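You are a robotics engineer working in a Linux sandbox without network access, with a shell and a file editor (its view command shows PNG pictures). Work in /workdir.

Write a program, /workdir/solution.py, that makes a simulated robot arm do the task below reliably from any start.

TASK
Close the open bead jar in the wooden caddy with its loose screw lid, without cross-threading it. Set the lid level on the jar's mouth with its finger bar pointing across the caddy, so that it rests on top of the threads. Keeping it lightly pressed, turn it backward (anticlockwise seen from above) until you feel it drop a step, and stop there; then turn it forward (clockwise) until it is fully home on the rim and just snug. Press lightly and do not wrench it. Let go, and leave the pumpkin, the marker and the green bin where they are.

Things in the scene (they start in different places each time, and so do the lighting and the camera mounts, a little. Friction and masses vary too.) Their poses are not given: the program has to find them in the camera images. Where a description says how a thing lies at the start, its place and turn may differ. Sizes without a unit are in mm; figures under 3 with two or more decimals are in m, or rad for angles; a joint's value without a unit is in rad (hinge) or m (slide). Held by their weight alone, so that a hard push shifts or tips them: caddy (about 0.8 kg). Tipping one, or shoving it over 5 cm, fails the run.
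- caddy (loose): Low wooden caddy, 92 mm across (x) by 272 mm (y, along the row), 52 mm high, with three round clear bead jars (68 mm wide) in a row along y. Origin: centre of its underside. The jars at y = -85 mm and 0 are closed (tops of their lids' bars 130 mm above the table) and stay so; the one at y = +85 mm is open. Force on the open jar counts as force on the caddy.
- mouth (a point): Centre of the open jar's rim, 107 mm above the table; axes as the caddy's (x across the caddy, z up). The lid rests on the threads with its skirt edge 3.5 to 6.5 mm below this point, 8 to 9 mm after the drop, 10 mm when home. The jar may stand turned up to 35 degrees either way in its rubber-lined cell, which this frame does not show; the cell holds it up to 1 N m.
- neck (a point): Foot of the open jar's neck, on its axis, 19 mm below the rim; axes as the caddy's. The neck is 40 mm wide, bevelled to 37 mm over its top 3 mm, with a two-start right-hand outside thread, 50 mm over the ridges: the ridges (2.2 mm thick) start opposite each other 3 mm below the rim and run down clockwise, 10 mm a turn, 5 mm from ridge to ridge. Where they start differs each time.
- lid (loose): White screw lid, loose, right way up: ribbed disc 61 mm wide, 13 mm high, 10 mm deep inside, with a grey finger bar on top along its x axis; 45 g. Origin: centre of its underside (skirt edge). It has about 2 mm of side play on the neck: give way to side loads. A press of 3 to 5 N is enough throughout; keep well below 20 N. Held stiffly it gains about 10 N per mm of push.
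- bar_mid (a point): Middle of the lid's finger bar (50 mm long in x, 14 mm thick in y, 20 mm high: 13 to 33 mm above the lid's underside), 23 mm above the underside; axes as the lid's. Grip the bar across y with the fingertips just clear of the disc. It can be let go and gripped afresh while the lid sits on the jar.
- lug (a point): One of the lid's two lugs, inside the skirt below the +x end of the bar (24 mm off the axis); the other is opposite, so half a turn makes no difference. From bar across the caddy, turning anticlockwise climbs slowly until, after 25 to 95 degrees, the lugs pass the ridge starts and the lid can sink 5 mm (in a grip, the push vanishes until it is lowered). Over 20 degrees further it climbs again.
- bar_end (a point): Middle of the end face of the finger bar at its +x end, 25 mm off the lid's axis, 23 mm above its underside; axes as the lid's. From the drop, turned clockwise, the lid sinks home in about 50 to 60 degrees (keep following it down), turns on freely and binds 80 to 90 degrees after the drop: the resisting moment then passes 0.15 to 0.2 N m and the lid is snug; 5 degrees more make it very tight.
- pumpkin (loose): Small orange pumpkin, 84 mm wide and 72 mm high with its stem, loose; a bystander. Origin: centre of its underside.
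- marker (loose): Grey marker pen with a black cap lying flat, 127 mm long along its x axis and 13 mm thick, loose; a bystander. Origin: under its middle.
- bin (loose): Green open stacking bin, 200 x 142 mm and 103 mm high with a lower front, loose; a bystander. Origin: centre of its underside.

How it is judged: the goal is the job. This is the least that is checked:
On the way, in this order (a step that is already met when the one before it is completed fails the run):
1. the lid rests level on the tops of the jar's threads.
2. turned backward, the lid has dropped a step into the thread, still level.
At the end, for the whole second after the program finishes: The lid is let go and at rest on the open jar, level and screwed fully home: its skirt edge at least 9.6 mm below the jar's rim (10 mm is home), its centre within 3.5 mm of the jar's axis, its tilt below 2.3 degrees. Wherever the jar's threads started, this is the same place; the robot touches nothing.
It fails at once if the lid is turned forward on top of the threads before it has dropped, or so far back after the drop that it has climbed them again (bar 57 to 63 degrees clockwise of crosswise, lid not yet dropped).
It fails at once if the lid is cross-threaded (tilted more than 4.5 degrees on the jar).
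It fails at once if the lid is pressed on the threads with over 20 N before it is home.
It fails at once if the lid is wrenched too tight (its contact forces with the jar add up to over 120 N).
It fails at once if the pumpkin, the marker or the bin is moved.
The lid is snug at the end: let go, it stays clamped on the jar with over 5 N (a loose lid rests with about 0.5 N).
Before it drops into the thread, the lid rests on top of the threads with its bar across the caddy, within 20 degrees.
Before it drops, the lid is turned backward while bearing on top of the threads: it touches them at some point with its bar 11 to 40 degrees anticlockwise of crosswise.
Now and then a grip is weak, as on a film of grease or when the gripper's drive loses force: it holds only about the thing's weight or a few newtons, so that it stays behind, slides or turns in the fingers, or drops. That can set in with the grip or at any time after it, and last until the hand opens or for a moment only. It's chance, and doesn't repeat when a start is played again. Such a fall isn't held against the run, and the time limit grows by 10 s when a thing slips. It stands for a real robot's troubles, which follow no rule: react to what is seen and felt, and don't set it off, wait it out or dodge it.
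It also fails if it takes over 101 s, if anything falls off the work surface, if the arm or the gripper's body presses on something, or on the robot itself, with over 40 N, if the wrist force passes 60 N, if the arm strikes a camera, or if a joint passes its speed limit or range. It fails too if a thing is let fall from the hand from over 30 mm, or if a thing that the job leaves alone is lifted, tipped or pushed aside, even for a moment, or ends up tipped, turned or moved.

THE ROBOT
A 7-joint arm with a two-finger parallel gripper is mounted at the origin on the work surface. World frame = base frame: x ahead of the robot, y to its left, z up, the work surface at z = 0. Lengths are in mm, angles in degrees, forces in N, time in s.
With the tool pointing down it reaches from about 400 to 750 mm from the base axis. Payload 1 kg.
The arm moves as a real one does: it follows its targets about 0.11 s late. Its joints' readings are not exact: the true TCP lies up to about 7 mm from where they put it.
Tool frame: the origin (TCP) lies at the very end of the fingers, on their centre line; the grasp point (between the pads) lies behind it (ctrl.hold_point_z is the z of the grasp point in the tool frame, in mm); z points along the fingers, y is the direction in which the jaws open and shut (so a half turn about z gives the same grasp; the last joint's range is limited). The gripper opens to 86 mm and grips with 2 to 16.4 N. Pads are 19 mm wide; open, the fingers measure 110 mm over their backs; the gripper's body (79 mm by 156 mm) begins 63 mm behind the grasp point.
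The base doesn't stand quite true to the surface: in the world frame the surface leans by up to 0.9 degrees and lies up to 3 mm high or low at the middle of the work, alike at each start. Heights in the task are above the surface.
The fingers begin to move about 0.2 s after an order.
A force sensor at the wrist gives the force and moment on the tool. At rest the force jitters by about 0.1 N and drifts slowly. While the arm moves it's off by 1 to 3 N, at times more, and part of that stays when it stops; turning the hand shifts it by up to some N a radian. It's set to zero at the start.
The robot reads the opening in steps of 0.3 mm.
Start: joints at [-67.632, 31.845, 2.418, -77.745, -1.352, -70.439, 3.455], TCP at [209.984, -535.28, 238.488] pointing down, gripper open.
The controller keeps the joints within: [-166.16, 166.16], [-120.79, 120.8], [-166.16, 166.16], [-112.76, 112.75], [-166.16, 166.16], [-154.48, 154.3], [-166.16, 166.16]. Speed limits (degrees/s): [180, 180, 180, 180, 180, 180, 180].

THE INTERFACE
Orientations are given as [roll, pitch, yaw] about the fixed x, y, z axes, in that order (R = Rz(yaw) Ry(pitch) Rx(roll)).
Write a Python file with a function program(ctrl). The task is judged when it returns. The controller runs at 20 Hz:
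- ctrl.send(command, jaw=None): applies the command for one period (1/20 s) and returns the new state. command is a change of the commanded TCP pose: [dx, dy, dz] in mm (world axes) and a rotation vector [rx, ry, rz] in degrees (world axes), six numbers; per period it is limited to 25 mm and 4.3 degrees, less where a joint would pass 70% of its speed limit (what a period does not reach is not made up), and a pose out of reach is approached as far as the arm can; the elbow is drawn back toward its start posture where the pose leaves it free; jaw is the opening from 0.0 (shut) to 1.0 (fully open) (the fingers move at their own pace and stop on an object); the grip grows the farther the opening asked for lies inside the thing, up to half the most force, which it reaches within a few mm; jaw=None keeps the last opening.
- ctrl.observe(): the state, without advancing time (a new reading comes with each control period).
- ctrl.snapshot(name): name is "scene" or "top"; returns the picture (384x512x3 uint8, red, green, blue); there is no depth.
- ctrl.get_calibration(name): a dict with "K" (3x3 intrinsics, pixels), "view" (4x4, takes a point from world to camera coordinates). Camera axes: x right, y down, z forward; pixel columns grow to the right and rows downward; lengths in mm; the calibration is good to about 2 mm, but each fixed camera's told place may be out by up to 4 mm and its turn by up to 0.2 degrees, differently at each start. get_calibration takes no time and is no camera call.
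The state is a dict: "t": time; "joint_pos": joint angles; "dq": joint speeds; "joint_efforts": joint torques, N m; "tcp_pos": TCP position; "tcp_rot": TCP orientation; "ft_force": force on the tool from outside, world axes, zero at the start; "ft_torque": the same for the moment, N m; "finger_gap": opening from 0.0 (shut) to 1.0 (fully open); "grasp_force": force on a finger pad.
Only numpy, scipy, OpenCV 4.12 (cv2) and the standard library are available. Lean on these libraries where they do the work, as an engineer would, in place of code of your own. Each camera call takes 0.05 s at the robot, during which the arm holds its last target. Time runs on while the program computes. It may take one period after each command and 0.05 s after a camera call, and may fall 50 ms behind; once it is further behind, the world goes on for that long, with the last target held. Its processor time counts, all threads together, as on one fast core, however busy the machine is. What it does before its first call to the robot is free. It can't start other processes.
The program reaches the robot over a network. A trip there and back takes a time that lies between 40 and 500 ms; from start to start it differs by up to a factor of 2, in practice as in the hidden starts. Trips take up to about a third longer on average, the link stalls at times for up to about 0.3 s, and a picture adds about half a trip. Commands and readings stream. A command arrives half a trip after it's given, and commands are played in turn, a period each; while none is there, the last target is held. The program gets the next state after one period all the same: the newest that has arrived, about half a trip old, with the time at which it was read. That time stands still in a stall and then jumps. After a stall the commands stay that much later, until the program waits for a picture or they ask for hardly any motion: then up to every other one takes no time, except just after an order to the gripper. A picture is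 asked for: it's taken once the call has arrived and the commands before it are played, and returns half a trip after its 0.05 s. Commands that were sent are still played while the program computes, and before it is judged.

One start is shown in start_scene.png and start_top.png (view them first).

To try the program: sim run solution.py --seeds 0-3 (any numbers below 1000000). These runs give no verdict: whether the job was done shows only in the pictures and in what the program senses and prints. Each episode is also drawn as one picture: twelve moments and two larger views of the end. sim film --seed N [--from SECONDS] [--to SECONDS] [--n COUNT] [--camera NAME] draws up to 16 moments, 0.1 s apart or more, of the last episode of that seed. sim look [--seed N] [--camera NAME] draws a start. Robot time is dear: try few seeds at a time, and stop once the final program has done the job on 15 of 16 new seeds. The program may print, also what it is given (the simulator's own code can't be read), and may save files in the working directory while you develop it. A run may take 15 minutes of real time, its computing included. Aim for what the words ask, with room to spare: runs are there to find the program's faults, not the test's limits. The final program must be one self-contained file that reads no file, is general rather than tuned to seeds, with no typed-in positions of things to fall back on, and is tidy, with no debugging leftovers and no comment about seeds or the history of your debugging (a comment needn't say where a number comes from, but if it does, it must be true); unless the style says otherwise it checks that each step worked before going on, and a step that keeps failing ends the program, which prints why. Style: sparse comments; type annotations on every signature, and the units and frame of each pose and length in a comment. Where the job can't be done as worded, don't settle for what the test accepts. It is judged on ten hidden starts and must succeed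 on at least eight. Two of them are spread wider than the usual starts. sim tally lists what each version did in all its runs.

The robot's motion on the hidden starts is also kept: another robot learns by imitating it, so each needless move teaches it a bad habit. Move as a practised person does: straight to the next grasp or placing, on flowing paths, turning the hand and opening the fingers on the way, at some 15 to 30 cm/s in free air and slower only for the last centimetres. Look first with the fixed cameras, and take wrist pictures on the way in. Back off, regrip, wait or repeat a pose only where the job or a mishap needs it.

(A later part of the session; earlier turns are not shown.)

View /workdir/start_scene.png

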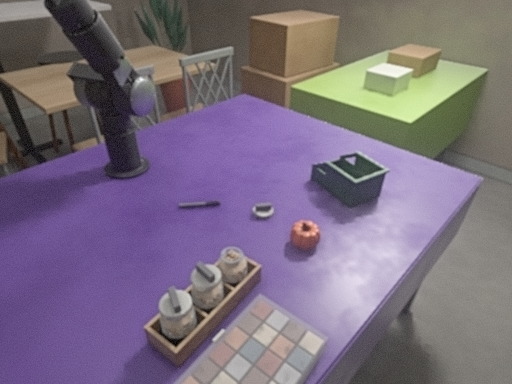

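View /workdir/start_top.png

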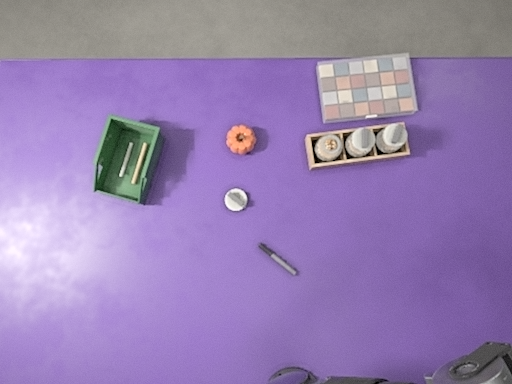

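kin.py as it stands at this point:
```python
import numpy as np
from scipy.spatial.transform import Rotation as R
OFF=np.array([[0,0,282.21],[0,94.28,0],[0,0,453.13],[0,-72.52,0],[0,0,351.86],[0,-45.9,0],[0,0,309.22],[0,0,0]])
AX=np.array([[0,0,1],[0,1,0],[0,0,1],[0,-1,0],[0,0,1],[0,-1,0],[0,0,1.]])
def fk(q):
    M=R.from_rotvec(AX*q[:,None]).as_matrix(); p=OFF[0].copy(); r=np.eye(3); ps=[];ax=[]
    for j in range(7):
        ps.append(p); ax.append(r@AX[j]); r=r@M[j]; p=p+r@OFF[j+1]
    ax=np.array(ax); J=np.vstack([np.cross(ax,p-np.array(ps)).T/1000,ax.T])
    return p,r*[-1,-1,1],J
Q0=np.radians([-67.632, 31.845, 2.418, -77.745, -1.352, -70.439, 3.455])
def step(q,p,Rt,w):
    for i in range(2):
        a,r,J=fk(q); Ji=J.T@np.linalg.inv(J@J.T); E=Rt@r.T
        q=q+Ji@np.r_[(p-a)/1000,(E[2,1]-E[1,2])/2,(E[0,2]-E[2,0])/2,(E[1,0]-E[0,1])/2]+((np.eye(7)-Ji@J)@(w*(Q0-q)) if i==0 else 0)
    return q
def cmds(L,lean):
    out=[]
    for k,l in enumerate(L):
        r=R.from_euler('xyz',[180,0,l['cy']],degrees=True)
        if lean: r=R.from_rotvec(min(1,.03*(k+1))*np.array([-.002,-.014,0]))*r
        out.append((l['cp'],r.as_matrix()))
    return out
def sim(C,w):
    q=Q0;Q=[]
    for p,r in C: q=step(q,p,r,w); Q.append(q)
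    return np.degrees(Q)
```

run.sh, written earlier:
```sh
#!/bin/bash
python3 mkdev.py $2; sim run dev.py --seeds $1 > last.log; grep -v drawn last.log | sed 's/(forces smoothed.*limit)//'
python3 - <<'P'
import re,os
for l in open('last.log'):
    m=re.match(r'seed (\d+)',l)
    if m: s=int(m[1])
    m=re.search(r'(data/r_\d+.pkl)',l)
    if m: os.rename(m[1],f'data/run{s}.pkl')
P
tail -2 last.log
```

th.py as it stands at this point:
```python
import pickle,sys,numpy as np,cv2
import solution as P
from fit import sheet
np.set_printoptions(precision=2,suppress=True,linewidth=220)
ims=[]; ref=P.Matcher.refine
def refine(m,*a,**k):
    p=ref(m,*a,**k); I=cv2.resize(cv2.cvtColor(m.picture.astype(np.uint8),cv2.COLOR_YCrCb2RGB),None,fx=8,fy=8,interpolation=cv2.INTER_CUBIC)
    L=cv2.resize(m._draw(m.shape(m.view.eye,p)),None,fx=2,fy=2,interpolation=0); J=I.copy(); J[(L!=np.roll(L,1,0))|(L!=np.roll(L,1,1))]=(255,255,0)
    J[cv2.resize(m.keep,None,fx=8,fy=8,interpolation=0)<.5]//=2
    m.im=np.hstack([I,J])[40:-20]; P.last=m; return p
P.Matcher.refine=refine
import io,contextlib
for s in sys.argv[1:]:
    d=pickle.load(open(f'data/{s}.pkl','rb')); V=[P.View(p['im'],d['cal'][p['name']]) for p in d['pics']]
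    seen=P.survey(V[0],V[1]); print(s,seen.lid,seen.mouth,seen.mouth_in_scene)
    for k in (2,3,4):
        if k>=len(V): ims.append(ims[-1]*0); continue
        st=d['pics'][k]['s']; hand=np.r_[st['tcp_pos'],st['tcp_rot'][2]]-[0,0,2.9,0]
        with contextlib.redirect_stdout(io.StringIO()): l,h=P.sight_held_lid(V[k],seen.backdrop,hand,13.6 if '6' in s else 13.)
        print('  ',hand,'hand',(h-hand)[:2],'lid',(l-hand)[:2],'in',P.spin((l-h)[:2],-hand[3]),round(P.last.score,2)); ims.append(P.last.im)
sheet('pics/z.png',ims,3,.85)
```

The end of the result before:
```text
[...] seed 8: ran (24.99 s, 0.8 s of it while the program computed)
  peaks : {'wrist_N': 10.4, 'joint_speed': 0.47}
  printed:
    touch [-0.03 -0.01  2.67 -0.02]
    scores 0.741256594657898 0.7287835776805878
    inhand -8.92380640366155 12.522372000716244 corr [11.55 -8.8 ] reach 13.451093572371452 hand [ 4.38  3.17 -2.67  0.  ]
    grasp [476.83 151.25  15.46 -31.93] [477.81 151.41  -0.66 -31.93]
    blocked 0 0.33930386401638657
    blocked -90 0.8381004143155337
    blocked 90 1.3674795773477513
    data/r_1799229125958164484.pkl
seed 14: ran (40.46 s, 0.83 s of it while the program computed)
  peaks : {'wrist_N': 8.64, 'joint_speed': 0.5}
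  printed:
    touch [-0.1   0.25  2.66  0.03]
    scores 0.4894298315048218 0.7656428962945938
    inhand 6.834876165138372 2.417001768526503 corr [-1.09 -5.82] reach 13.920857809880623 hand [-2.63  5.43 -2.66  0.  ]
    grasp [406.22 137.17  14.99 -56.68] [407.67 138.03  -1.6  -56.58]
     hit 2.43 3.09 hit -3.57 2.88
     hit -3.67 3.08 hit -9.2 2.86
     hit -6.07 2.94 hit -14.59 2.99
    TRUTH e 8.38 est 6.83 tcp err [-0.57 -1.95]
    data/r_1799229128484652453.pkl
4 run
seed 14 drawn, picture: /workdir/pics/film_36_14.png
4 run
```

```bash
cd /workdir; sed -i 's/m.im=np.hstack(\[I,J\])\[40:-20\]/B=cv2.resize(cv2.cvtColor(np.clip(m.backdrop+m.picture.mean((0,1)),0,255).astype(np.uint8),cv2.COLOR_YCrCb2RGB),None,fx=8,fy=8,interpolation=cv2.INTER_CUBIC); m.im=np.hstack([I,J,B])[20:-20]/; s/hand,13.6 if .6. in s else 13.)/hand,{"probeb0":14.3,"probeb5":12.9,"probeb8":13.45,"probeb14":13.9}.get(s,13.3))/; s/sheet(.pics.z.png.,ims,3,.85)/sheet("pics\/z.png",ims,2,.9)/; s/for k in (2,3,4)/for k in (2,4)/' th.py; python3 th.py probeb8 probeb0 probeb5 probeb14
```

View /workdir/pics/z.png

```text
probeb8 [476.34 155.99  -0.66 -31.93] [503.    25.77 106.96  13.11] [507.93  25.1  106.96  13.08]
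   [502.83  20.65 156.41  13.11] hand [4.14 3.39] lid [-7.16 13.5 ] in [-8.71 12.41] 0.73
   [504.29  18.36 155.99 103.14] hand [2.57 3.26] lid [7.1  0.73] in [-3.49 -3.83] 0.85
probeb0 [543.03 326.39  -0.03  10.79] [640.09 -51.14 109.05 -22.28] [634.44 -51.05 109.05 -22.34]
   [639.21 -57.77 157.92 -22.33] hand [-6.75  7.59] lid [-5.06  9.26] in [0.93 2.19] 0.78
   [640.1  -61.68 159.54  67.75] hand [-6.15  7.25] lid [-4.61  4.82] in [-1.67 -2.35] 0.73
probeb5 [434.2  274.62  -1.48  69.13] [477.13  31.55 106.62 -10.02] [477.19  30.56 106.62  -9.85]
   [475.46  26.23 155.25 -10.08] hand [-2.1   3.14] lid [-2.39  5.47] in [-0.69  2.25] 0.83
   [478.74  25.74 155.04  80.  ] hand [-6.27  7.49] lid [-0.99  4.06] in [-2.47 -5.79] 0.88
probeb14 [406.33 141.93  -1.6  -56.58] [ 474.08 -185.35  106.96   16.6 ] [ 474.11 -185.87  106.96   16.62]
   [ 471.29 -189.66  155.25   16.67] hand [-2.97  5.56] lid [3.39 9.76] in [7.3 2.2] 0.77
   [ 479.19 -200.39  156.49  106.61] hand [-5.74  7.3 ] lid [-2.34 12.05] in [ 3.57 -4.62] 0.84
```

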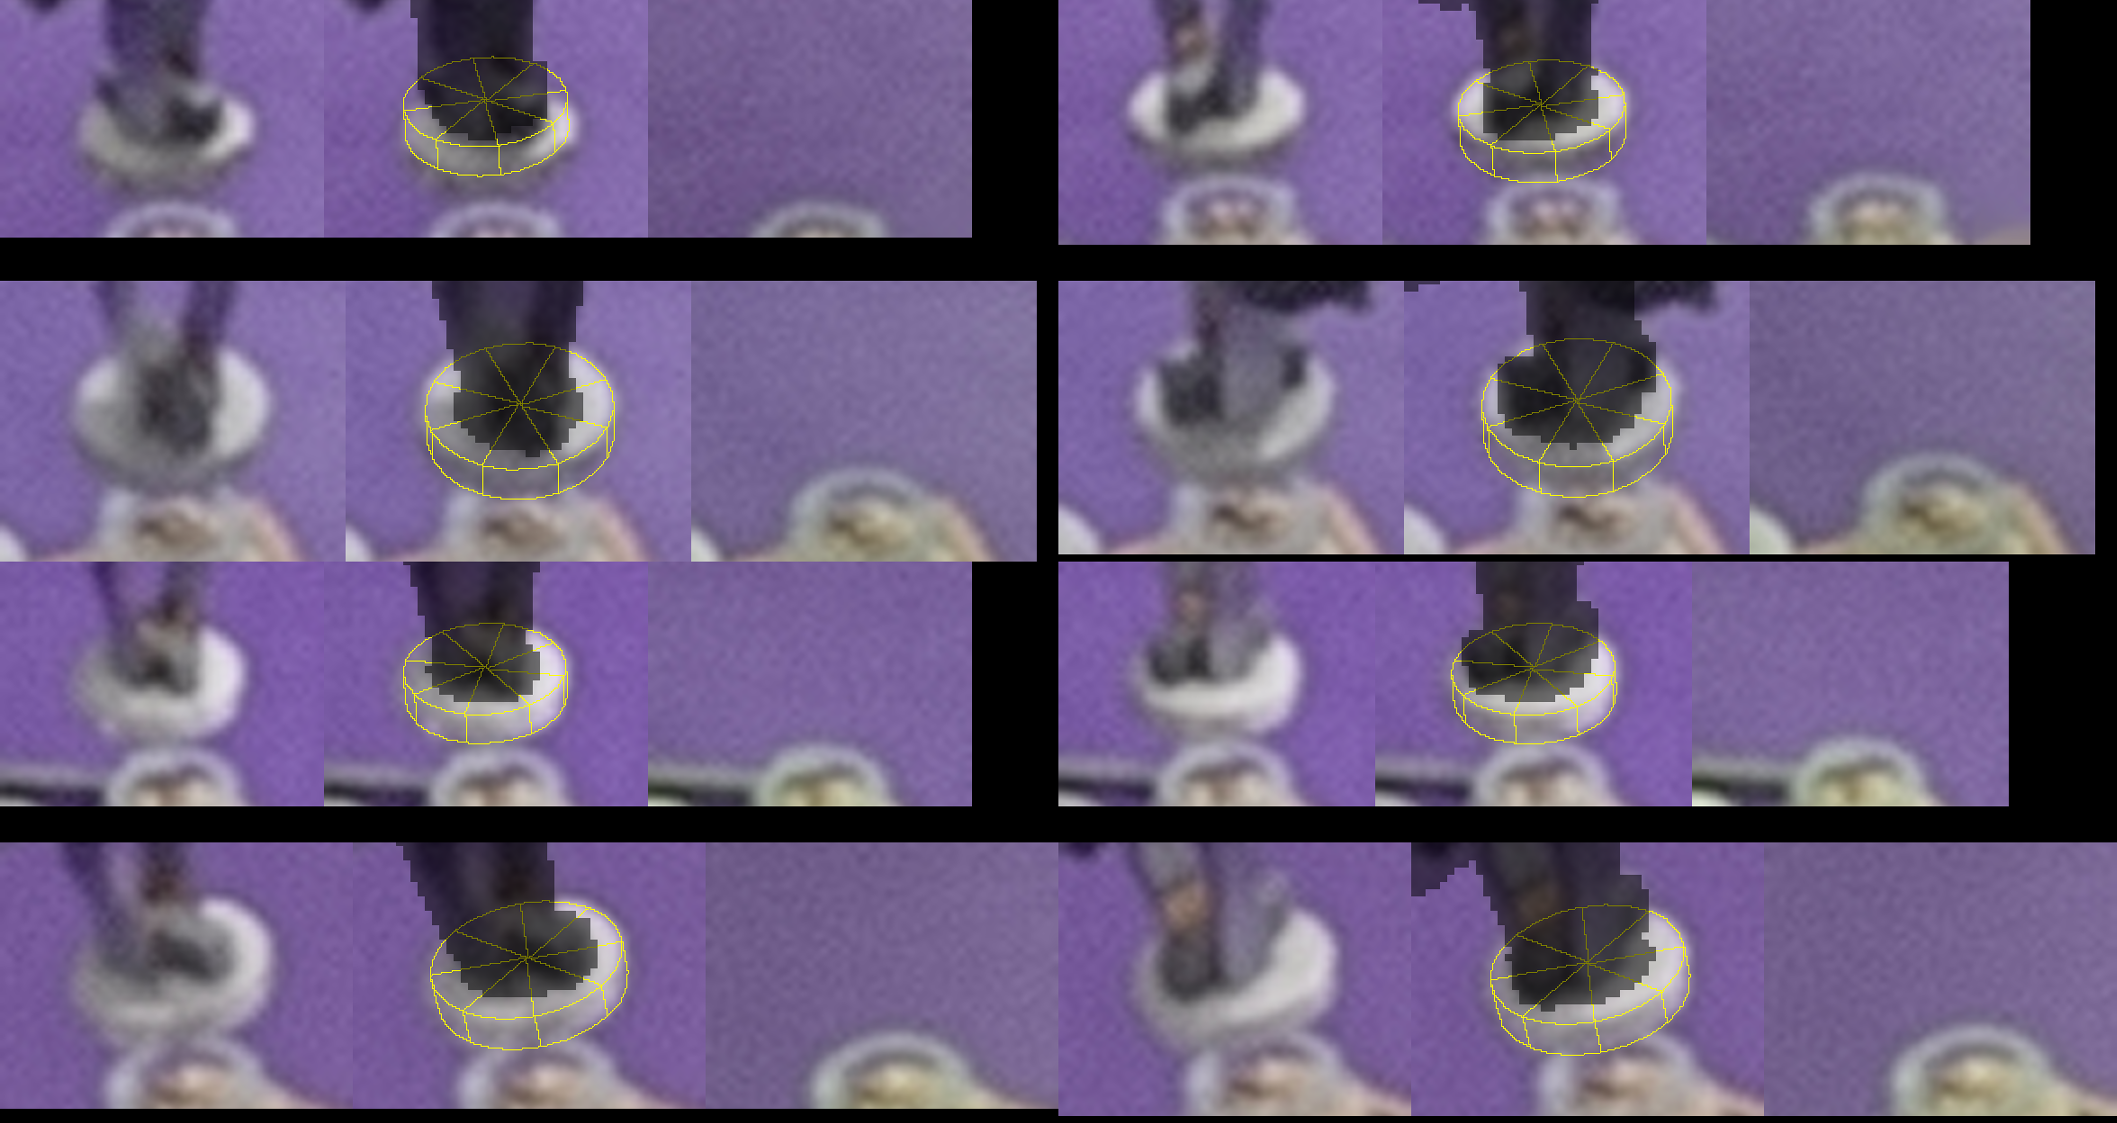

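```bash
cd /workdir; python3 - <<'E'
import pickle,glob,numpy as np
from kin import *
np.set_printoptions(precision=4,suppress=True,linewidth=220)
L=[l for f in glob.glob('data/e_*')+glob.glob('data/probe*')+['data/calrun3.pkl','data/run3.pkl'] for l in pickle.load(open(f,'rb'))['log']]
g=lambda n:np.array([l[n] for l in L]); q=np.radians(g('joint_pos')); dq=g('dq'); tau=g('joint_efforts'); F=g('ft_force')[:,2]
from scipy.ndimage import minimum_filter1d as mn, maximum_filter1d as mx
Jz=np.array([fk(x)[2][2] for x in q])
for j in (1,3):
    s=np.sign(dq[:,j]); m=((mn(dq[:,j],7)>.15)|(mx(dq[:,j],7)<-.15))&(mx(abs(dq[:,j]),7)<4)&(abs(F)<1)
    A=np.c_[Jz[:,j],np.sin(q[:,1]),np.ones(len(q)),s]; x=np.linalg.lstsq(A[m],tau[m,j],rcond=None)[0]; print(j,m.sum(),x,(A[m]@x-tau[m,j]).std(),Jz[m,j].mean())
E
```

```text
1 2770 [ 28.9748 -22.9837  -1.1445  10.7169] 0.2538193682683779 -0.5401938631382902
3 2482 [27.7214 -0.1594  0.1326  3.1205] 0.16709226995531193 0.27573911190548334
```

```bash
cd /workdir; cat solution.py; cat run.sh; sim tally | tail -30
```

```text
"""Close the open bead jar: fetch the lid, rest it on the threads, turn it back until it drops, screw it snug.

Units: mm, degrees, N, N m, s. Positions are in the world (base) frame unless a comment says otherwise.
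A pose is [x, y, z, yaw] of an upright thing's origin, or of the TCP with the hand pointing down.
"""
from __future__ import annotations

from dataclasses import dataclass
from typing import Any, Callable

import cv2
import numpy as np
from scipy.interpolate import BPoly
from scipy.spatial.transform import Rotation

Array = np.ndarray
Faces = list[tuple[str, Array]]  # (colour group, world corners in mm), far ones first

# The work surface's plane, z = TABLE . [x, y, 1] in mm, triangulated with the two cameras.
TABLE = np.array([0.014, -0.002, -7.0])

# Sizes in mm, each in its own thing's frame.
JAR_SPACING = 85.0
RIM_HEIGHT = 107.0
DISC_TOP = 13.0
BAR_WIDTH = 14.0
THREAD_RISE = 10.0 / 360.0  # mm per degree

# Overhead search map: world x, y of its first cell and its cell size in mm, then its size in cells.
MAP_ORIGIN = np.array([250.0, -480.0])
MAP_STEP = 3.0
MAP_SIZE = (200, 340)
SUPERSAMPLE = 4

PERIOD = 0.05  # s
START = np.array([209.984, -535.28, 238.488, -68.58])  # the commanded TCP pose at the start
FULL_GAP = 86.0  # mm between the pads
OPEN_GAP = 36.0
CRUISE = 290.0  # mm/s
TURN_RATE = 70.0  # degrees/s in free air
ACCELERATION = 600.0  # mm/s^2
HOVER = 30.0  # mm from the rim up to the carried lid
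PRESS = 3.5  # N
SNUG = 0.12  # N m
THREAD_RATE = 13.0  # degrees/s on the jar
BITE = 0.4  # mm by which the hand is commanded into the thread; the servo makes about 5 N of it

# The shoulder joint, from the arm's logged torques. Its friction is worth some 4 mm at the TCP.
SHOULDER = np.array([0.0, 0.0, 282.0])  # a point on its axis, world mm
SHOULDER_RISING = np.array([-23.6, -0.0314, -10.15])  # N m while rising, on [sin(angle), TCP's reach in mm, 1]
SHOULDER_GAIN = 45.0  # N m per degree
SHOULDER_SETTLE = 0.33  # s, the servo's integral time


import os,json
K=dict(kick=1.,ti=.33,acc=2.,vl=3.,w0=4,w1=0,g=.3,f0=7.,dec=.7,bite=.4,t0=6,t1=10,b0=0.,up=.2,fe=3.5,ve=1.5,nh=2,ex=3.);K.update(kick=.97,ex=2.2,nh=1,t0=4,t1=9,b0=.05);K.update(eval('dict('+os.environ.get('K','')+')'))
class Failure(Exception):
    """A step did not work."""


class Slip(Failure):
    """The lid is not in the fingers as it should be."""


def spin(xy: Array, yaw: float) -> Array:
    """Turn points (..., 2) anticlockwise by yaw degrees."""
    c, s = np.cos(np.radians(yaw)), np.sin(np.radians(yaw))
    return np.asarray(xy, float) @ np.array([[c, s], [-s, c]])


def on_table(xy: Array, yaw: float) -> Array:
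    """World pose of a thing that stands at world xy (mm)."""
    return np.array([xy[0], xy[1], TABLE @ [xy[0], xy[1], 1.0], yaw])


def carried(pose: Array, local: Array) -> Array:
    """World points (mm) of points (..., 3) given in the frame of a pose, which leans as the surface does."""
    local = np.asarray(local, float)
    xy = spin(local[..., :2], pose[3])
    z = local[..., 2:]
    return pose[:3] + np.concatenate([xy - z * TABLE[:2], z + (xy @ TABLE[:2])[..., None]], axis=-1)


def nearest_half_turn(yaw: float, near: float) -> float:
    return near + (yaw - near + 90.0) % 180.0 - 90.0


# ---------------------------------------------------------------- shapes

def rectangle(half_x: float, half_y: float, y: float = 0.0) -> Array:
    return np.array([[half_x, y + half_y], [-half_x, y + half_y], [-half_x, y - half_y], [half_x, y - half_y]])


def octagon(half_x: float, half_y: float, cut: float) -> Array:
    half = np.array([[half_x, half_y - cut], [half_x - cut, half_y], [cut - half_x, half_y], [-half_x, half_y - cut]])
    return np.r_[half, -half]


def circle(radius: float, y: float = 0.0) -> Array:
    angle = np.linspace(0.0, 2 * np.pi, 24, endpoint=False)
    return np.c_[radius * np.cos(angle), y + radius * np.sin(angle)]


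def level(pose: Array, outline: Array, z: float) -> Array:
    return carried(pose, np.c_[outline, np.full(len(outline), z)])


def prism(eye: Array, name: str, pose: Array, outline: Array, z0: float, z1: float,
          top: Array | None = None) -> Faces:
    """Faces seen from eye (world mm) of an outline raised from z0 to z1 (mm, frame of the pose)."""
    low, high = level(pose, outline, z0), level(pose, outline if top is None else top, z1)
    count = len(outline)
    after = np.roll(np.arange(count), -1)
    facing = ((eye - low) * np.cross(low[after] - low, high - low)).sum(1) > 0
    sides = np.stack([low, low[after], high[after], high], 1)
    return [(f"{name} {i * 8 // count}", sides[i]) for i in np.flatnonzero(facing)] + [(name, high)]


def lid_faces(eye: Array, pose: Array, name: str = "lid") -> Faces:
    return (prism(eye, name, pose, circle(30.5), 0.0, DISC_TOP)
            + prism(eye, name + " bar", pose, rectangle(25.0, BAR_WIDTH / 2), DISC_TOP, 33.0))


def disc_faces(eye: Array, pose: Array) -> Faces:
    """The lid's disc with its top in sectors, as the hand shades it unevenly."""
    outline = circle(30.5)
    sectors = [np.r_[outline[np.arange(k, k + 4) % 24], [[0.0, 0.0]]] for k in range(0, 24, 3)]
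    return (prism(eye, "side", pose, outline, 0.0, DISC_TOP)[:-1]
            + [(f"top {k}", level(pose, sector, DISC_TOP)) for k, sector in enumerate(sectors)])


def caddy_faces(eye: Array, pose: Array, bar_yaws: list[float]) -> Faces:
    """The caddy with its jars; bar_yaws are the world yaws of the two closed jars' bars."""
    faces = prism(eye, "wood", pose, rectangle(45.5, 135.5), 0.0, 52.0)
    faces += [("cell", level(pose, rectangle(37.2, half, y), 52.0))
              for half, y in ((40.8, -86.3), (39.5, 0.0), (40.8, 86.3))]
    rows = JAR_SPACING * np.array([-1.0, 0.0, 1.0])
    for k in np.argsort([-np.linalg.norm(carried(pose, [0.0, y, 0.0]) - eye) for y in rows]):
        y = rows[k]
        faces += prism(eye, "jar", pose, circle(34.0, y), 52.0, 76.0)
        faces += prism(eye, "shoulder", pose, circle(34.0, y), 76.0, 88.0, circle(22.0, y))
        if k == 2:
            faces += prism(eye, "neck", pose, circle(24.0, y), 88.0, 104.0)
            faces += [("rim", level(pose, circle(19.0, y), RIM_HEIGHT)),
                      ("beads", level(pose, circle(15.0, y), RIM_HEIGHT))]
        else:
            faces += lid_faces(eye, np.r_[carried(pose, [0.0, y, 97.0]), bar_yaws[k]], f"lid{k}")
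    return faces


def hand_faces(eye: Array, pose: Array) -> Faces:
    """The gripper's body and the foot of the wrist, for a TCP pose."""
    return (prism(eye, "body", pose, octagon(17.5, 73.0, 6.5), 92.0, 160.0, octagon(20.0, 74.0, 7.0))
            + prism(eye, "flange", pose, circle(23.0), 160.0, 185.0))


def unmodelled_faces(eye: Array, pose: Array) -> Faces:
    """The room taken by the wrist, the bracket and the fingers shut on the bar, for a TCP pose."""
    bracket = np.r_[carried(pose, [-42.0, 0.0, 0.0]), pose[3]]
    return (prism(eye, "", bracket, rectangle(15.0, 11.0), 72.0, 100.0)
            + prism(eye, "", pose, rectangle(10.0, 30.0), 84.0, 92.0)
            + prism(eye, "", pose, rectangle(9.0, 12.0), 2.0, 90.0, rectangle(11.0, 28.0)))


# ---------------------------------------------------------------- vision

class View:
    """One picture with its camera's calibration."""

    def __init__(self, image: Array, calibration: dict[str, Any]) -> None:
        view = np.asarray(calibration["view"], float)
        self.image = image
        self.matrix = np.asarray(calibration["K"], float) @ view[:3]
        self.eye = np.linalg.inv(view)[:3, 3]  # world mm

    def project(self, points: Array) -> Array:
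        pixels = points @ self.matrix[:, :3].T + self.matrix[:, 3]
        return pixels[..., :2] / pixels[..., 2:]

    def overhead(self, height: float) -> Array:
        """The picture laid on the search map at a height (mm) above the surface."""
        to_xy = np.array([[MAP_STEP, 0, MAP_ORIGIN[0]], [0, MAP_STEP, MAP_ORIGIN[1]], [0, 0, 1]])
        to_world = np.array([[1, 0, 0], [0, 1, 0], TABLE + [0, 0, height], [0, 0, 1]]) @ to_xy
        return cv2.warpPerspective(self.image, self.matrix @ to_world, MAP_SIZE, borderMode=cv2.BORDER_REPLICATE,
                                   flags=cv2.INTER_LINEAR | cv2.WARP_INVERSE_MAP).astype(np.float32)


def detail(image: Array) -> Array:
    """Take out smooth shading."""
    return image - cv2.GaussianBlur(image, (0, 0), 2.5)


class Matcher:
    """Fits a drawing of a shape to a picture. Each face group's colour is solved for, so lighting hardly matters."""

    BLURS = ((0.85, slice(0, 1)), (2.1, slice(1, 3)))  # the cameras' blur in pixels: brightness, colour

    def __init__(self, view: View, shape: Callable[[Array, Array], Faces], pose: Array,
                 backdrop: Array | None = None, ignore: Faces | None = None) -> None:
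        self.view, self.shape, self.pose = view, shape, pose.copy()
        pixels = view.project(np.vstack([face for _, face in shape(view.eye, pose)]))
        self.corner = np.floor(pixels.min(0)) - 10
        self.size = tuple(int(n) for n in np.ceil(pixels.max(0)) + 11 - self.corner)
        self.groups: dict[str, int] = {}
        self.picture = self._crop(view.image)
        self.backdrop = np.zeros_like(self.picture)
        if backdrop is not None:
            self.backdrop = self._crop(backdrop)
            self.backdrop -= self.backdrop.mean((0, 1))
        self.keep = np.float32(self._shrink(np.float32(self._draw(ignore or []) > 0)) < 0.1)
        self.score = 0.0  # share of the picture's detail that the fit explains

    def _crop(self, image: Array) -> Array:
        patch = cv2.getRectSubPix(image, self.size, tuple(self.corner + (np.array(self.size) - 1) / 2))
        return cv2.cvtColor(patch, cv2.COLOR_RGB2YCrCb).astype(np.float32)

    def _shrink(self, image: Array) -> Array:
        return cv2.resize(image, self.size, interpolation=cv2.INTER_AREA)

    def _draw(self, faces: Faces) -> Array:
        labels = np.zeros((self.size[1] * SUPERSAMPLE, self.size[0] * SUPERSAMPLE), np.uint8)
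        for name, face in faces:
            corners = (self.view.project(face) - self.corner + 0.5) * SUPERSAMPLE - 0.5
            cv2.fillConvexPoly(labels, np.int32(np.round(corners * 16)),
                               self.groups.setdefault(name, len(self.groups) + 1), cv2.LINE_8, 4)
        return labels

    def _layers(self, pose: Array) -> tuple[Array, Array]:
        """The groups in sight (0, the background, first) and how much of each pixel they cover."""
        labels = self._draw(self.shape(self.view.eye, pose))
        groups = np.flatnonzero(cv2.calcHist([labels], [0], None, [256], [0, 256]))
        cover = [self._shrink(cv2.compare(labels, int(k), cv2.CMP_EQ)) for k in groups]
        return groups, np.float32(np.stack(cover, -1)) / 255

    def _bases(self, cover: Array) -> list[tuple[Array, Array, slice]]:
        """For brightness and for colour: the groups' drawings, the backdrop's share, and the channels."""
        bases = []
        for blur, channels in self.BLURS:
            soft = cv2.GaussianBlur(cover, (0, 0), blur)
            behind = detail(soft[..., :1] * self.backdrop)[..., channels]
            bases.append((detail(soft).reshape(-1, cover.shape[2]), behind.reshape(len(soft) * soft.shape[1], -1), channels))
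        return bases

    def _near(self, cover: Array) -> Array:
        return (cv2.dilate(np.float32(cover[..., 0] < 0.9), np.ones((5, 5))) * self.keep).reshape(-1, 1)

    @staticmethod
    def _solve(basis: Array, target: Array, weight: Array) -> Array:
        weighted = (basis * weight).T
        return np.linalg.solve(weighted @ basis + 1e-2 * np.eye(basis.shape[1]), weighted @ target).astype(np.float32)

    def search(self, pose: Array, reach: int) -> tuple[float, Array]:
        """Slide the drawing by up to reach pixels; give the most detail explained and that pose, at the same height."""
        _, cover = self._layers(pose)
        near = self._near(cover)
        rows = np.flatnonzero(near)
        shifts = np.array([(du, dv) for dv in range(-reach, reach + 1) for du in range(-reach, reach + 1)])
        moved = np.clip(rows[:, None] + shifts @ [1, self.size[0]], 0, len(near) - 1)
        picture = detail(self.picture).reshape(-1, 3)
        behind = detail(self.backdrop).reshape(-1, 3)
        outside = cv2.GaussianBlur(cover[..., 0], (0, 0), 1.0).reshape(-1, 1)[rows]
        gain = np.zeros(len(shifts))
        for basis, _, channels in self._bases(cover):
            for channel in range(3)[channels]:
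                seen, old = picture[:, channel][moved], behind[:, channel][moved]
                target = seen - outside * old
                rest = target - basis[rows] @ self._solve(basis[rows], target, near[rows])
                gain += ((seen - old) ** 2 - rest ** 2).sum(0)
        middle = np.vstack([face for _, face in self.shape(self.view.eye, pose)]).mean(0)
        per_mm = (self.view.project(middle + np.eye(3)[:2]) - self.view.project(middle)).T
        return float(gain.max()), pose + np.r_[np.linalg.solve(per_mm, shifts[gain.argmax()]), 0.0, 0.0]

    def refine(self, pose: Array, yaw_step: float = 0.0) -> Array:
        """Robust Gauss-Newton on x and y, and on yaw if a trial step (degrees) is given for it."""
        steps = np.diag([1.5, 1.5, 0.0, yaw_step])[[0, 1, 3] if yaw_step else [0, 1]]
        picture = detail(self.picture).reshape(-1, 3)
        trust, slopes = np.ones((len(picture), 1), np.float32), None
        for _ in range(10):
            groups, cover = self._layers(pose)
            near = self._near(cover)
            palette, rest = np.zeros((256, 1, 3), np.float32), picture.copy()
            for basis, behind, channels in self._bases(cover):
                colours = self._solve(basis, picture[:, channels] - behind, near * trust)
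                palette[groups, 0, channels] = colours
                rest[:, channels] -= behind + basis @ colours
            error = (rest ** 2).sum(1, keepdims=True)
            trust = 1 / (1 + error / 12.0 ** 2)
            self.score = 1 - float((near * error).sum() / ((near * picture ** 2).sum() + 1e-6))
            if slopes is None:
                slopes = np.stack([self._paint(pose + s, palette) - self._paint(pose - s, palette) for s in steps], 1) / 2
            move = self._solve(slopes, rest.ravel(), np.repeat(near * trust, 3)[:, None])
            pose = pose + np.clip(1.3 * move, -2, 2) @ steps
            if np.abs(move).max() < 0.04:
                break
            if np.abs(move).max() > 0.3:
                slopes = None
        return pose

    def _paint(self, pose: Array, palette: Array) -> Array:
        labels = self._draw(self.shape(self.view.eye, pose))
        sharp = self._shrink(cv2.LUT(cv2.merge([labels] * 3), palette))
        sharp += self._shrink(np.float32(labels == 0))[..., None] * self.backdrop
        return detail(np.dstack([cv2.GaussianBlur(sharp, (0, 0), blur)[..., ch] for blur, ch in self.BLURS])).ravel()
< truncated lines 304-451 >
..._(self, ctrl: Any) -> None:
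        self.ctrl = ctrl
        self.target = START.copy()  # commanded TCP pose
        self.lean = 0.0  # how much of the surface's lean the hand has taken on, 0 to 1
        self.nudge = np.zeros(3)  # passing turn of the shoulder on top of the target: world rotation vector, degrees
        self.sent = self._command()
        self.opening = FULL_GAP  # commanded, mm
        self.state = ctrl.observe()
        self.wrenches: list[Array] = []  # raw [fx, fy, fz, mz], world axes
        self.zero = np.zeros(4)
        self.bias_sums = np.array([0.0, 1e-3], complex)

    @property
    def pose(self) -> Array:
        """The TCP's pose as read."""
        yaw = self.target[3] + (self.state["tcp_rot"][2] - self.target[3] + 180.0) % 360.0 - 180.0
        return np.r_[self.state["tcp_pos"], yaw]

    @property
    def gap(self) -> float:
        return FULL_GAP * self.state["finger_gap"]

    def _phase(self) -> complex:
        return np.exp(1j * np.radians(self.pose[3])) - np.exp(1j * np.radians(START[3]))

    def wrench(self, count: int = 2) -> Array:
        """[fx, fy, fz, mz] on the hand in world axes, over the last readings, less the bias that turns with the hand."""
        side = self.bias_sums[0] / self.bias_sums[1] * self._phase()
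        return np.mean(self.wrenches[-count:], 0) - [side.real, side.imag, 0.0, 0.0] - self.zero

    def tare(self) -> None:
        self.zero = self.zero + self.wrench(8)

    def learn_bias(self) -> None:
        """Count the newest reading as one taken in free air."""
        phase = self._phase()
        self.bias_sums += [np.conj(phase) * complex(*self.wrenches[-1][:2]), abs(phase) ** 2]

    def ready_to_rise(self) -> None:
        """Take up the shoulder's friction at once; left stuck, it would let the other joints drive the hand down."""
        base, shoulder = np.radians(self.state["joint_pos"][:2])
        reach = self.pose[:2] @ [np.cos(base), np.sin(base)]
        rising = SHOULDER_RISING @ [np.sin(shoulder), reach, 1.0] + self.wrench(1)[2] * reach / 1000
        slack = np.clip(self.state["joint_efforts"][1] - rising, 0.0, 22.0)
        self.nh=K['nh']
        self.nudge = (K['kick'] * slack + K['ex']) / SHOULDER_GAIN * np.array([np.sin(base), -np.cos(base), 0.0])

    def _command(self) -> tuple[Array, Rotation]:
        nudge = Rotation.from_rotvec(self.nudge, degrees=True)
        lean = Rotation.from_rotvec(self.lean * np.array([TABLE[1], -TABLE[0], 0.0]))
        return (SHOULDER + nudge.apply(self.target[:3] - SHOULDER),
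                nudge * lean * Rotation.from_euler("z", self.target[3], degrees=True))

    def step(self, pose: Array) -> None:
        """Command a TCP pose for one period."""
        self.target, self.lean = np.array(pose, float), min(1.0, self.lean + 0.03)
        before, self.sent = self.sent, self._command()
        self.nh=getattr(self,'nh',0)-1
        if self.nh<0: self.nudge *= np.exp(-PERIOD / K['ti'])
        turn = (self.sent[1] * before[1].inv()).as_rotvec(degrees=True)
        self.state = self.ctrl.send(np.r_[self.sent[0] - before[0], turn], self.opening / FULL_GAP)
        self.wrenches.append(np.r_[self.state["ft_force"], self.state["ft_torque"][2]])

    def hold(self, seconds: float, until: Callable[[], bool] = lambda: False) -> bool:
        for _ in range(round(seconds / PERIOD)):
            self.step(self.target)
            if until():
                return True
        return False

    def sweep(self, *poses: Array, end_speed: float = 0.0, watch: Callable[[], None] = lambda: None) -> None:
        """Flow through free air along a Bezier curve of TCP poses, laid out in polar form to keep clear of the base."""
        x, y, z, yaw = np.array([self.target, *poses]).T
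        curve = BPoly(np.c_[np.hypot(x, y), np.arctan2(y, x), z, yaw][:, None], [0.0, 1.0])
        radius, bearing, z, yaw = curve(np.linspace(0.0, 1.0, 400)).T
        path = np.c_[radius * np.cos(bearing), radius * np.sin(bearing), z, yaw]
        pieces = np.diff(path, axis=0)
        lengths = np.maximum(np.linalg.norm(pieces[:, :3], axis=1), np.abs(pieces[:, 3]) * CRUISE / TURN_RATE)
        along = np.r_[0.0, np.cumsum(lengths)]
        done, speed = 0.0, 0.0
        while done < along[-1]:
            braking = np.sqrt(end_speed ** 2 + 1.2 * ACCELERATION * (along[-1] - done))
            speed = min(CRUISE, speed + ACCELERATION * PERIOD, braking)
            done += speed * PERIOD
            self.step(np.array([np.interp(done, along, column) for column in path.T]))
            self.learn_bias()
            watch()

    def look(self, camera: str) -> View:
        image = self.ctrl.snapshot(camera)
        self.state = self.ctrl.observe()
        return View(image, self.ctrl.get_calibration(camera))


def raised(pose: Array, height: float) -> Array:
    """The pose moved by height (mm) along the surface's normal."""
    return np.r_[carried(pose, [0.0, 0.0, height]), pose[3]]


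# ---------------------------------------------------------------- the job

@dataclass
class Grasp:
    """How the lid was taken."""
    pose: Array  # TCP pose as read
    reach: float  # mm from the TCP down to the lid's underside
    height_error: float  # mm by which the arm reads the surface higher than TABLE has it


def grasp_yaw(arm: Arm, seen: Survey) -> float:
    """The hand's world yaw on the bar: least turning, unless that hangs the bracket over the bin."""
    def cost(yaw: float) -> float:
        bracket = seen.lid[:2] + spin([-45.0, 0.0], yaw)
        blocked = np.count_nonzero(np.linalg.norm(seen.bin_cells - bracket, axis=1) < 24.0) > 3
        return 0.3 * abs(yaw - arm.target[3]) + abs(yaw - nearest_half_turn(seen.mouth[3], 0.0)) + 1000.0 * blocked

    return min((yaw for yaw in seen.lid[3] + np.array([-180.0, 0.0, 180.0]) if -130.0 < yaw < 170.0), key=cost)


def take_lid(arm: Arm, seen: Survey) -> Grasp:
    """Come down astride the bar, feel the disc with the fingertips and grip just clear of it."""
    disc = raised(np.r_[seen.lid[:3], grasp_yaw(arm, seen)], DISC_TOP)
    above = raised(disc, 190.0)
    arm.opening = OPEN_GAP
    arm.sweep(above, above, raised(disc, 32.0), end_speed=60.0)
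    arm.tare()
    while arm.wrench()[2] < 1.5 or arm.state["grasp_force"] < 0.4:
        left = arm.target[2] - disc[2]
        if left < -10.0:
            raise Failure("the fingertips did not find the lid's disc")
        if arm.wrench()[2] > 5.0:
            break
        arm.step(raised(arm.target, -PERIOD * np.clip(6.0 * (left - 7.0), 6.0, 60.0)))
    touch = arm.pose
    print("touch", touch - disc)
    if touch[2] - disc[2] > 12.0:
        raise Failure("the fingers met something above the lid's disc")
    arm.step(np.r_[arm.target[:2], touch[2] + 2.5, arm.target[3]])
    arm.hold(0.1)
    arm.opening = 0.0
    arm.hold(2.0, lambda: arm.gap < BAR_WIDTH + 1.0 and arm.state["grasp_force"] > 5.0)
    if abs(arm.gap - BAR_WIDTH) > 2.0:
        raise Slip(f"the fingers shut to {arm.gap:.1f} mm, not on the bar")
    return Grasp(arm.pose, DISC_TOP + arm.pose[2] - touch[2], touch[2] - disc[2])


class Screwing:
    """The gripped lid over and on the jar: turned about its own axis, giving way to side loads."""

    def __init__(self, arm: Arm, grasp: Grasp, seen: Survey) -> None:
        self.arm = arm
        self.rim = seen.mouth[2] + grasp.height_error + grasp.reach  # TCP z (mm, as read) with the skirt at the rim
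        self.crosswise = arm.target[3]
        lid, seen_hand = sight_held_lid(arm.look("scene"), seen.backdrop, arm.pose - [0, 0, grasp.height_error, 0],
                                        grasp.reach)
        hand = arm.pose
        along, across = spin(lid[:2] - carried(seen_hand, [0.0, 0.0, -grasp.reach])[:2], -hand[3])
        self.offset = np.array([along, 0.0])  # the lid's axis from the TCP: mm, along and across the bar
        correction = seen.mouth_in_scene[:2] - raised(lid, self.rim - hand[2])[:2]
        self.axis = raised(hand, self.rim - hand[2])[:2] + correction + spin(self.offset, hand[3])  # world xy, mm
        self.speed = 0.0  # degrees/s
        print("inhand", along, across, "corr", correction, "reach", grasp.reach, "hand", seen_hand - hand)

    @property
    def depth(self) -> float:
        """The skirt's edge below the rim, mm."""
        return self.rim - self.arm.pose[2]

    @property
    def angle(self) -> float:
        """The bar anticlockwise of crosswise, degrees."""
        return self.arm.pose[3] - self.crosswise

    def _pose(self, z: float, yaw: float) -> Array:
        return np.r_[self.axis - spin(self.offset, yaw), z, yaw]

    def _step(self, depth: float, speed: float = 0.0) -> None:
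        """Command a depth (mm) and a turning speed (degrees/s) for one period."""
        arm = self.arm
        if arm.gap < BAR_WIDTH - 4.0:
            raise Slip("the lid has left the fingers")
        side = arm.wrench(4)[:2]
        size = np.linalg.norm(side) + 1e-9
        self.axis += side / size * np.clip(0.8 * (size - 1.2), 0.0, 3.0) * PERIOD
        self.speed += np.clip(speed - self.speed, -K['acc'], K['acc']) if speed else -self.speed
        arm.step(self._pose(self.rim - depth, arm.target[3] + self.speed * PERIOD))

    def _lower(self, limit: float) -> None:
        """Lower the lid until it bears, then ease the command back to where it stands."""
        arm = self.arm
        while arm.wrench()[2] < 1.2:
            if self.depth > limit:
                raise Failure("the lid met no thread")
            self._step(self.rim - arm.target[2] + K['vl'] * PERIOD)

    def set_down(self) -> None:
        arm = self.arm
        near = self._pose(self.rim + 5.0, self.crosswise)
        arm.sweep(raised(near, 10.0), near, end_speed=15.0)
        for _ in range(8):
            self._step(self.rim - arm.target[2] + 8.0 * PERIOD)
        arm.tare()
        self._lower(11.0)
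        print("seat", self.depth)
        if self.depth < -2.0:
            raise Failure("the lid stands on the rim")

    def _ride_back(self) -> float:
        """Turn anticlockwise on the threads until the lid sinks away; give the angle at which it last bore on them."""
        arm = self.arm
        track, edge, relief = self.depth + THREAD_RISE * self.angle, self.angle, 0.0
        arm.ready_to_rise()
        for tick in range(1000):
            force, below = arm.wrench()[2], self.depth + THREAD_RISE * self.angle - track
            turned = arm.target[3] - self.crosswise
            if force > 1.5:
                track, edge = track + 0.15 * below, self.angle
            elif below > 0.35 or (tick > 25 and arm.wrench(7)[2] > 3.0):
                break
            if turned > 106.0:
                break
            relief = relief + K['g'] * (force - K['f0']) * PERIOD if force > K['f0'] else relief * (K['dec'] if force < 5.0 else 1)
            bite = np.interp(tick, [K['t0'], K['t0'] + K['t1']], [K['b0'], K['bite']])
            self._step(track - THREAD_RISE * turned + bite - relief, THREAD_RATE * (tick >= K['w1']))
        return edge

    def turn_back(self) -> float:
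        """Turn anticlockwise until the lid has dropped; give the angle at which it did."""
        top = self.depth + THREAD_RISE * self.angle
        while self.angle < 105.0:
            edge = self._ride_back()
            self._lower(top - THREAD_RISE * self.angle + 9.0)
            sunk = self.depth + THREAD_RISE * self.angle - top
            print("drop", edge, self.angle, sunk, self.depth)
            if sunk > 3.3:
                return edge
        raise Failure("the lid did not drop into the thread")

    def screw_home(self, drop: float) -> None:
        arm, running = self.arm, []
        depth = self.depth + BITE
        while True:
            turned = drop - self.angle
            force = arm.wrench()[2]
            depth += PERIOD * np.interp(force, [-3.0, 1.0, 3.5, 6.0, 12.0], [2.0, 0.8, 0.0, 0.0, -1.5])
            depth -= THREAD_RISE * self.speed * PERIOD * (drop + self.crosswise - arm.target[3] < 54.0)
            self._step(depth, -THREAD_RATE)
            moment = arm.wrench(2)[3]
            if turned < 66.0:
                running.append(moment)
            moment -= np.median(running[-15:])
            if moment > SNUG:
                break
            if turned > 120.0:
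                raise Failure("the lid does not bind")
        print("snug", turned, moment, self.depth, arm.gap)
        if turned < 60.0:
            raise Failure("the lid binds before it is home")


def let_go(arm: Arm) -> None:
    arm.opening = OPEN_GAP
    arm.hold(1.5, lambda: arm.gap > BAR_WIDTH + 6.0)
    arm.sweep(raised(arm.target, 60.0))


def close_jar(arm: Arm) -> None:
    seen = survey(arm.look("top"), arm.look("scene"))
    grasp = take_lid(arm, seen)
    hover = raised(seen.mouth, HOVER + grasp.reach + grasp.height_error)
    hover[3] = nearest_half_turn(hover[3], 0.0)
    above = raised(arm.target, hover[2] - arm.target[2] + 5.0)
    arm.sweep(above, above, hover)
    arm.hold(0.3)
    lid = Screwing(arm, grasp, seen)
    lid.set_down()
    lid.screw_home(lid.turn_back())
    let_go(arm)


def program(ctrl: Any) -> None:
    try:
        close_jar(Arm(ctrl))
    except Failure as why:
        print(f"Stopped: {why}.")
#!/bin/bash
python3 mkdev.py $2; sim run dev.py --seeds $1 > last.log; grep -v drawn last.log | uniq | cut -c1-200 | head -150 | sed 's/(forces smoothed.*limit)//'
python3 - <<'P'
import re,os
for l in open('last.log'):
    m=re.match(r'seed (\d+)',l)
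    if m: s=int(m[1])
    m=re.search(r'(data/r_\d+.pkl)',l)
    if m: os.rename(m[1],f'data/run{s}.pkl')
P
tail -2 last.log
version 1, grab.py: 1 runs, on seeds 0; peak wrist force 0 N, highest fall 0 mm, largest shift of a thing to be left alone 0 mm
version 2, grab.py: 16 runs, on seeds 0-15; peak wrist force 0 N, highest fall 0 mm, largest shift of a thing to be left alone 0 mm
version 3, ex1.py: 2 runs, on seeds 0-1; peak wrist force 1 N, highest fall 0 mm, largest shift of a thing to be left alone 0 mm
version 4, ex2.py: 2 runs, on seeds 2-3; peak wrist force 18 N, highest fall 0 mm, largest shift of a thing to be left alone 0 mm
version 5, dev.py: 2 runs, on seeds 2-3; peak wrist force 16 N, highest fall 0 mm, largest shift of a thing to be left alone 0 mm
version 6, dev.py: 2 runs, on seeds 3,14; peak wrist force 8 N, highest fall 0 mm, largest shift of a thing to be left alone 0 mm
version 7, dev.py: 4 runs, on seeds 3-4,6,9; peak wrist force 9 N, highest fall 0 mm, largest shift of a thing to be left alone 0 mm
version 8, dev.py: 2 runs, on seeds 3,6; peak wrist force 13 N, highest fall 0 mm, largest shift of a thing to be left alone 0 mm
version 9, dev.py: 1 runs, on seeds 14; peak wrist force 6 N, highest fall 0 mm, largest shift of a thing to be left alone 0 mm
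version 10, dev.py: 4 runs, on seeds 0,5,8,14; peak wrist force 11 N, highest fall 0 mm, largest shift of a thing to be left alone 0 mm
The program as it stands hasn't run.
```

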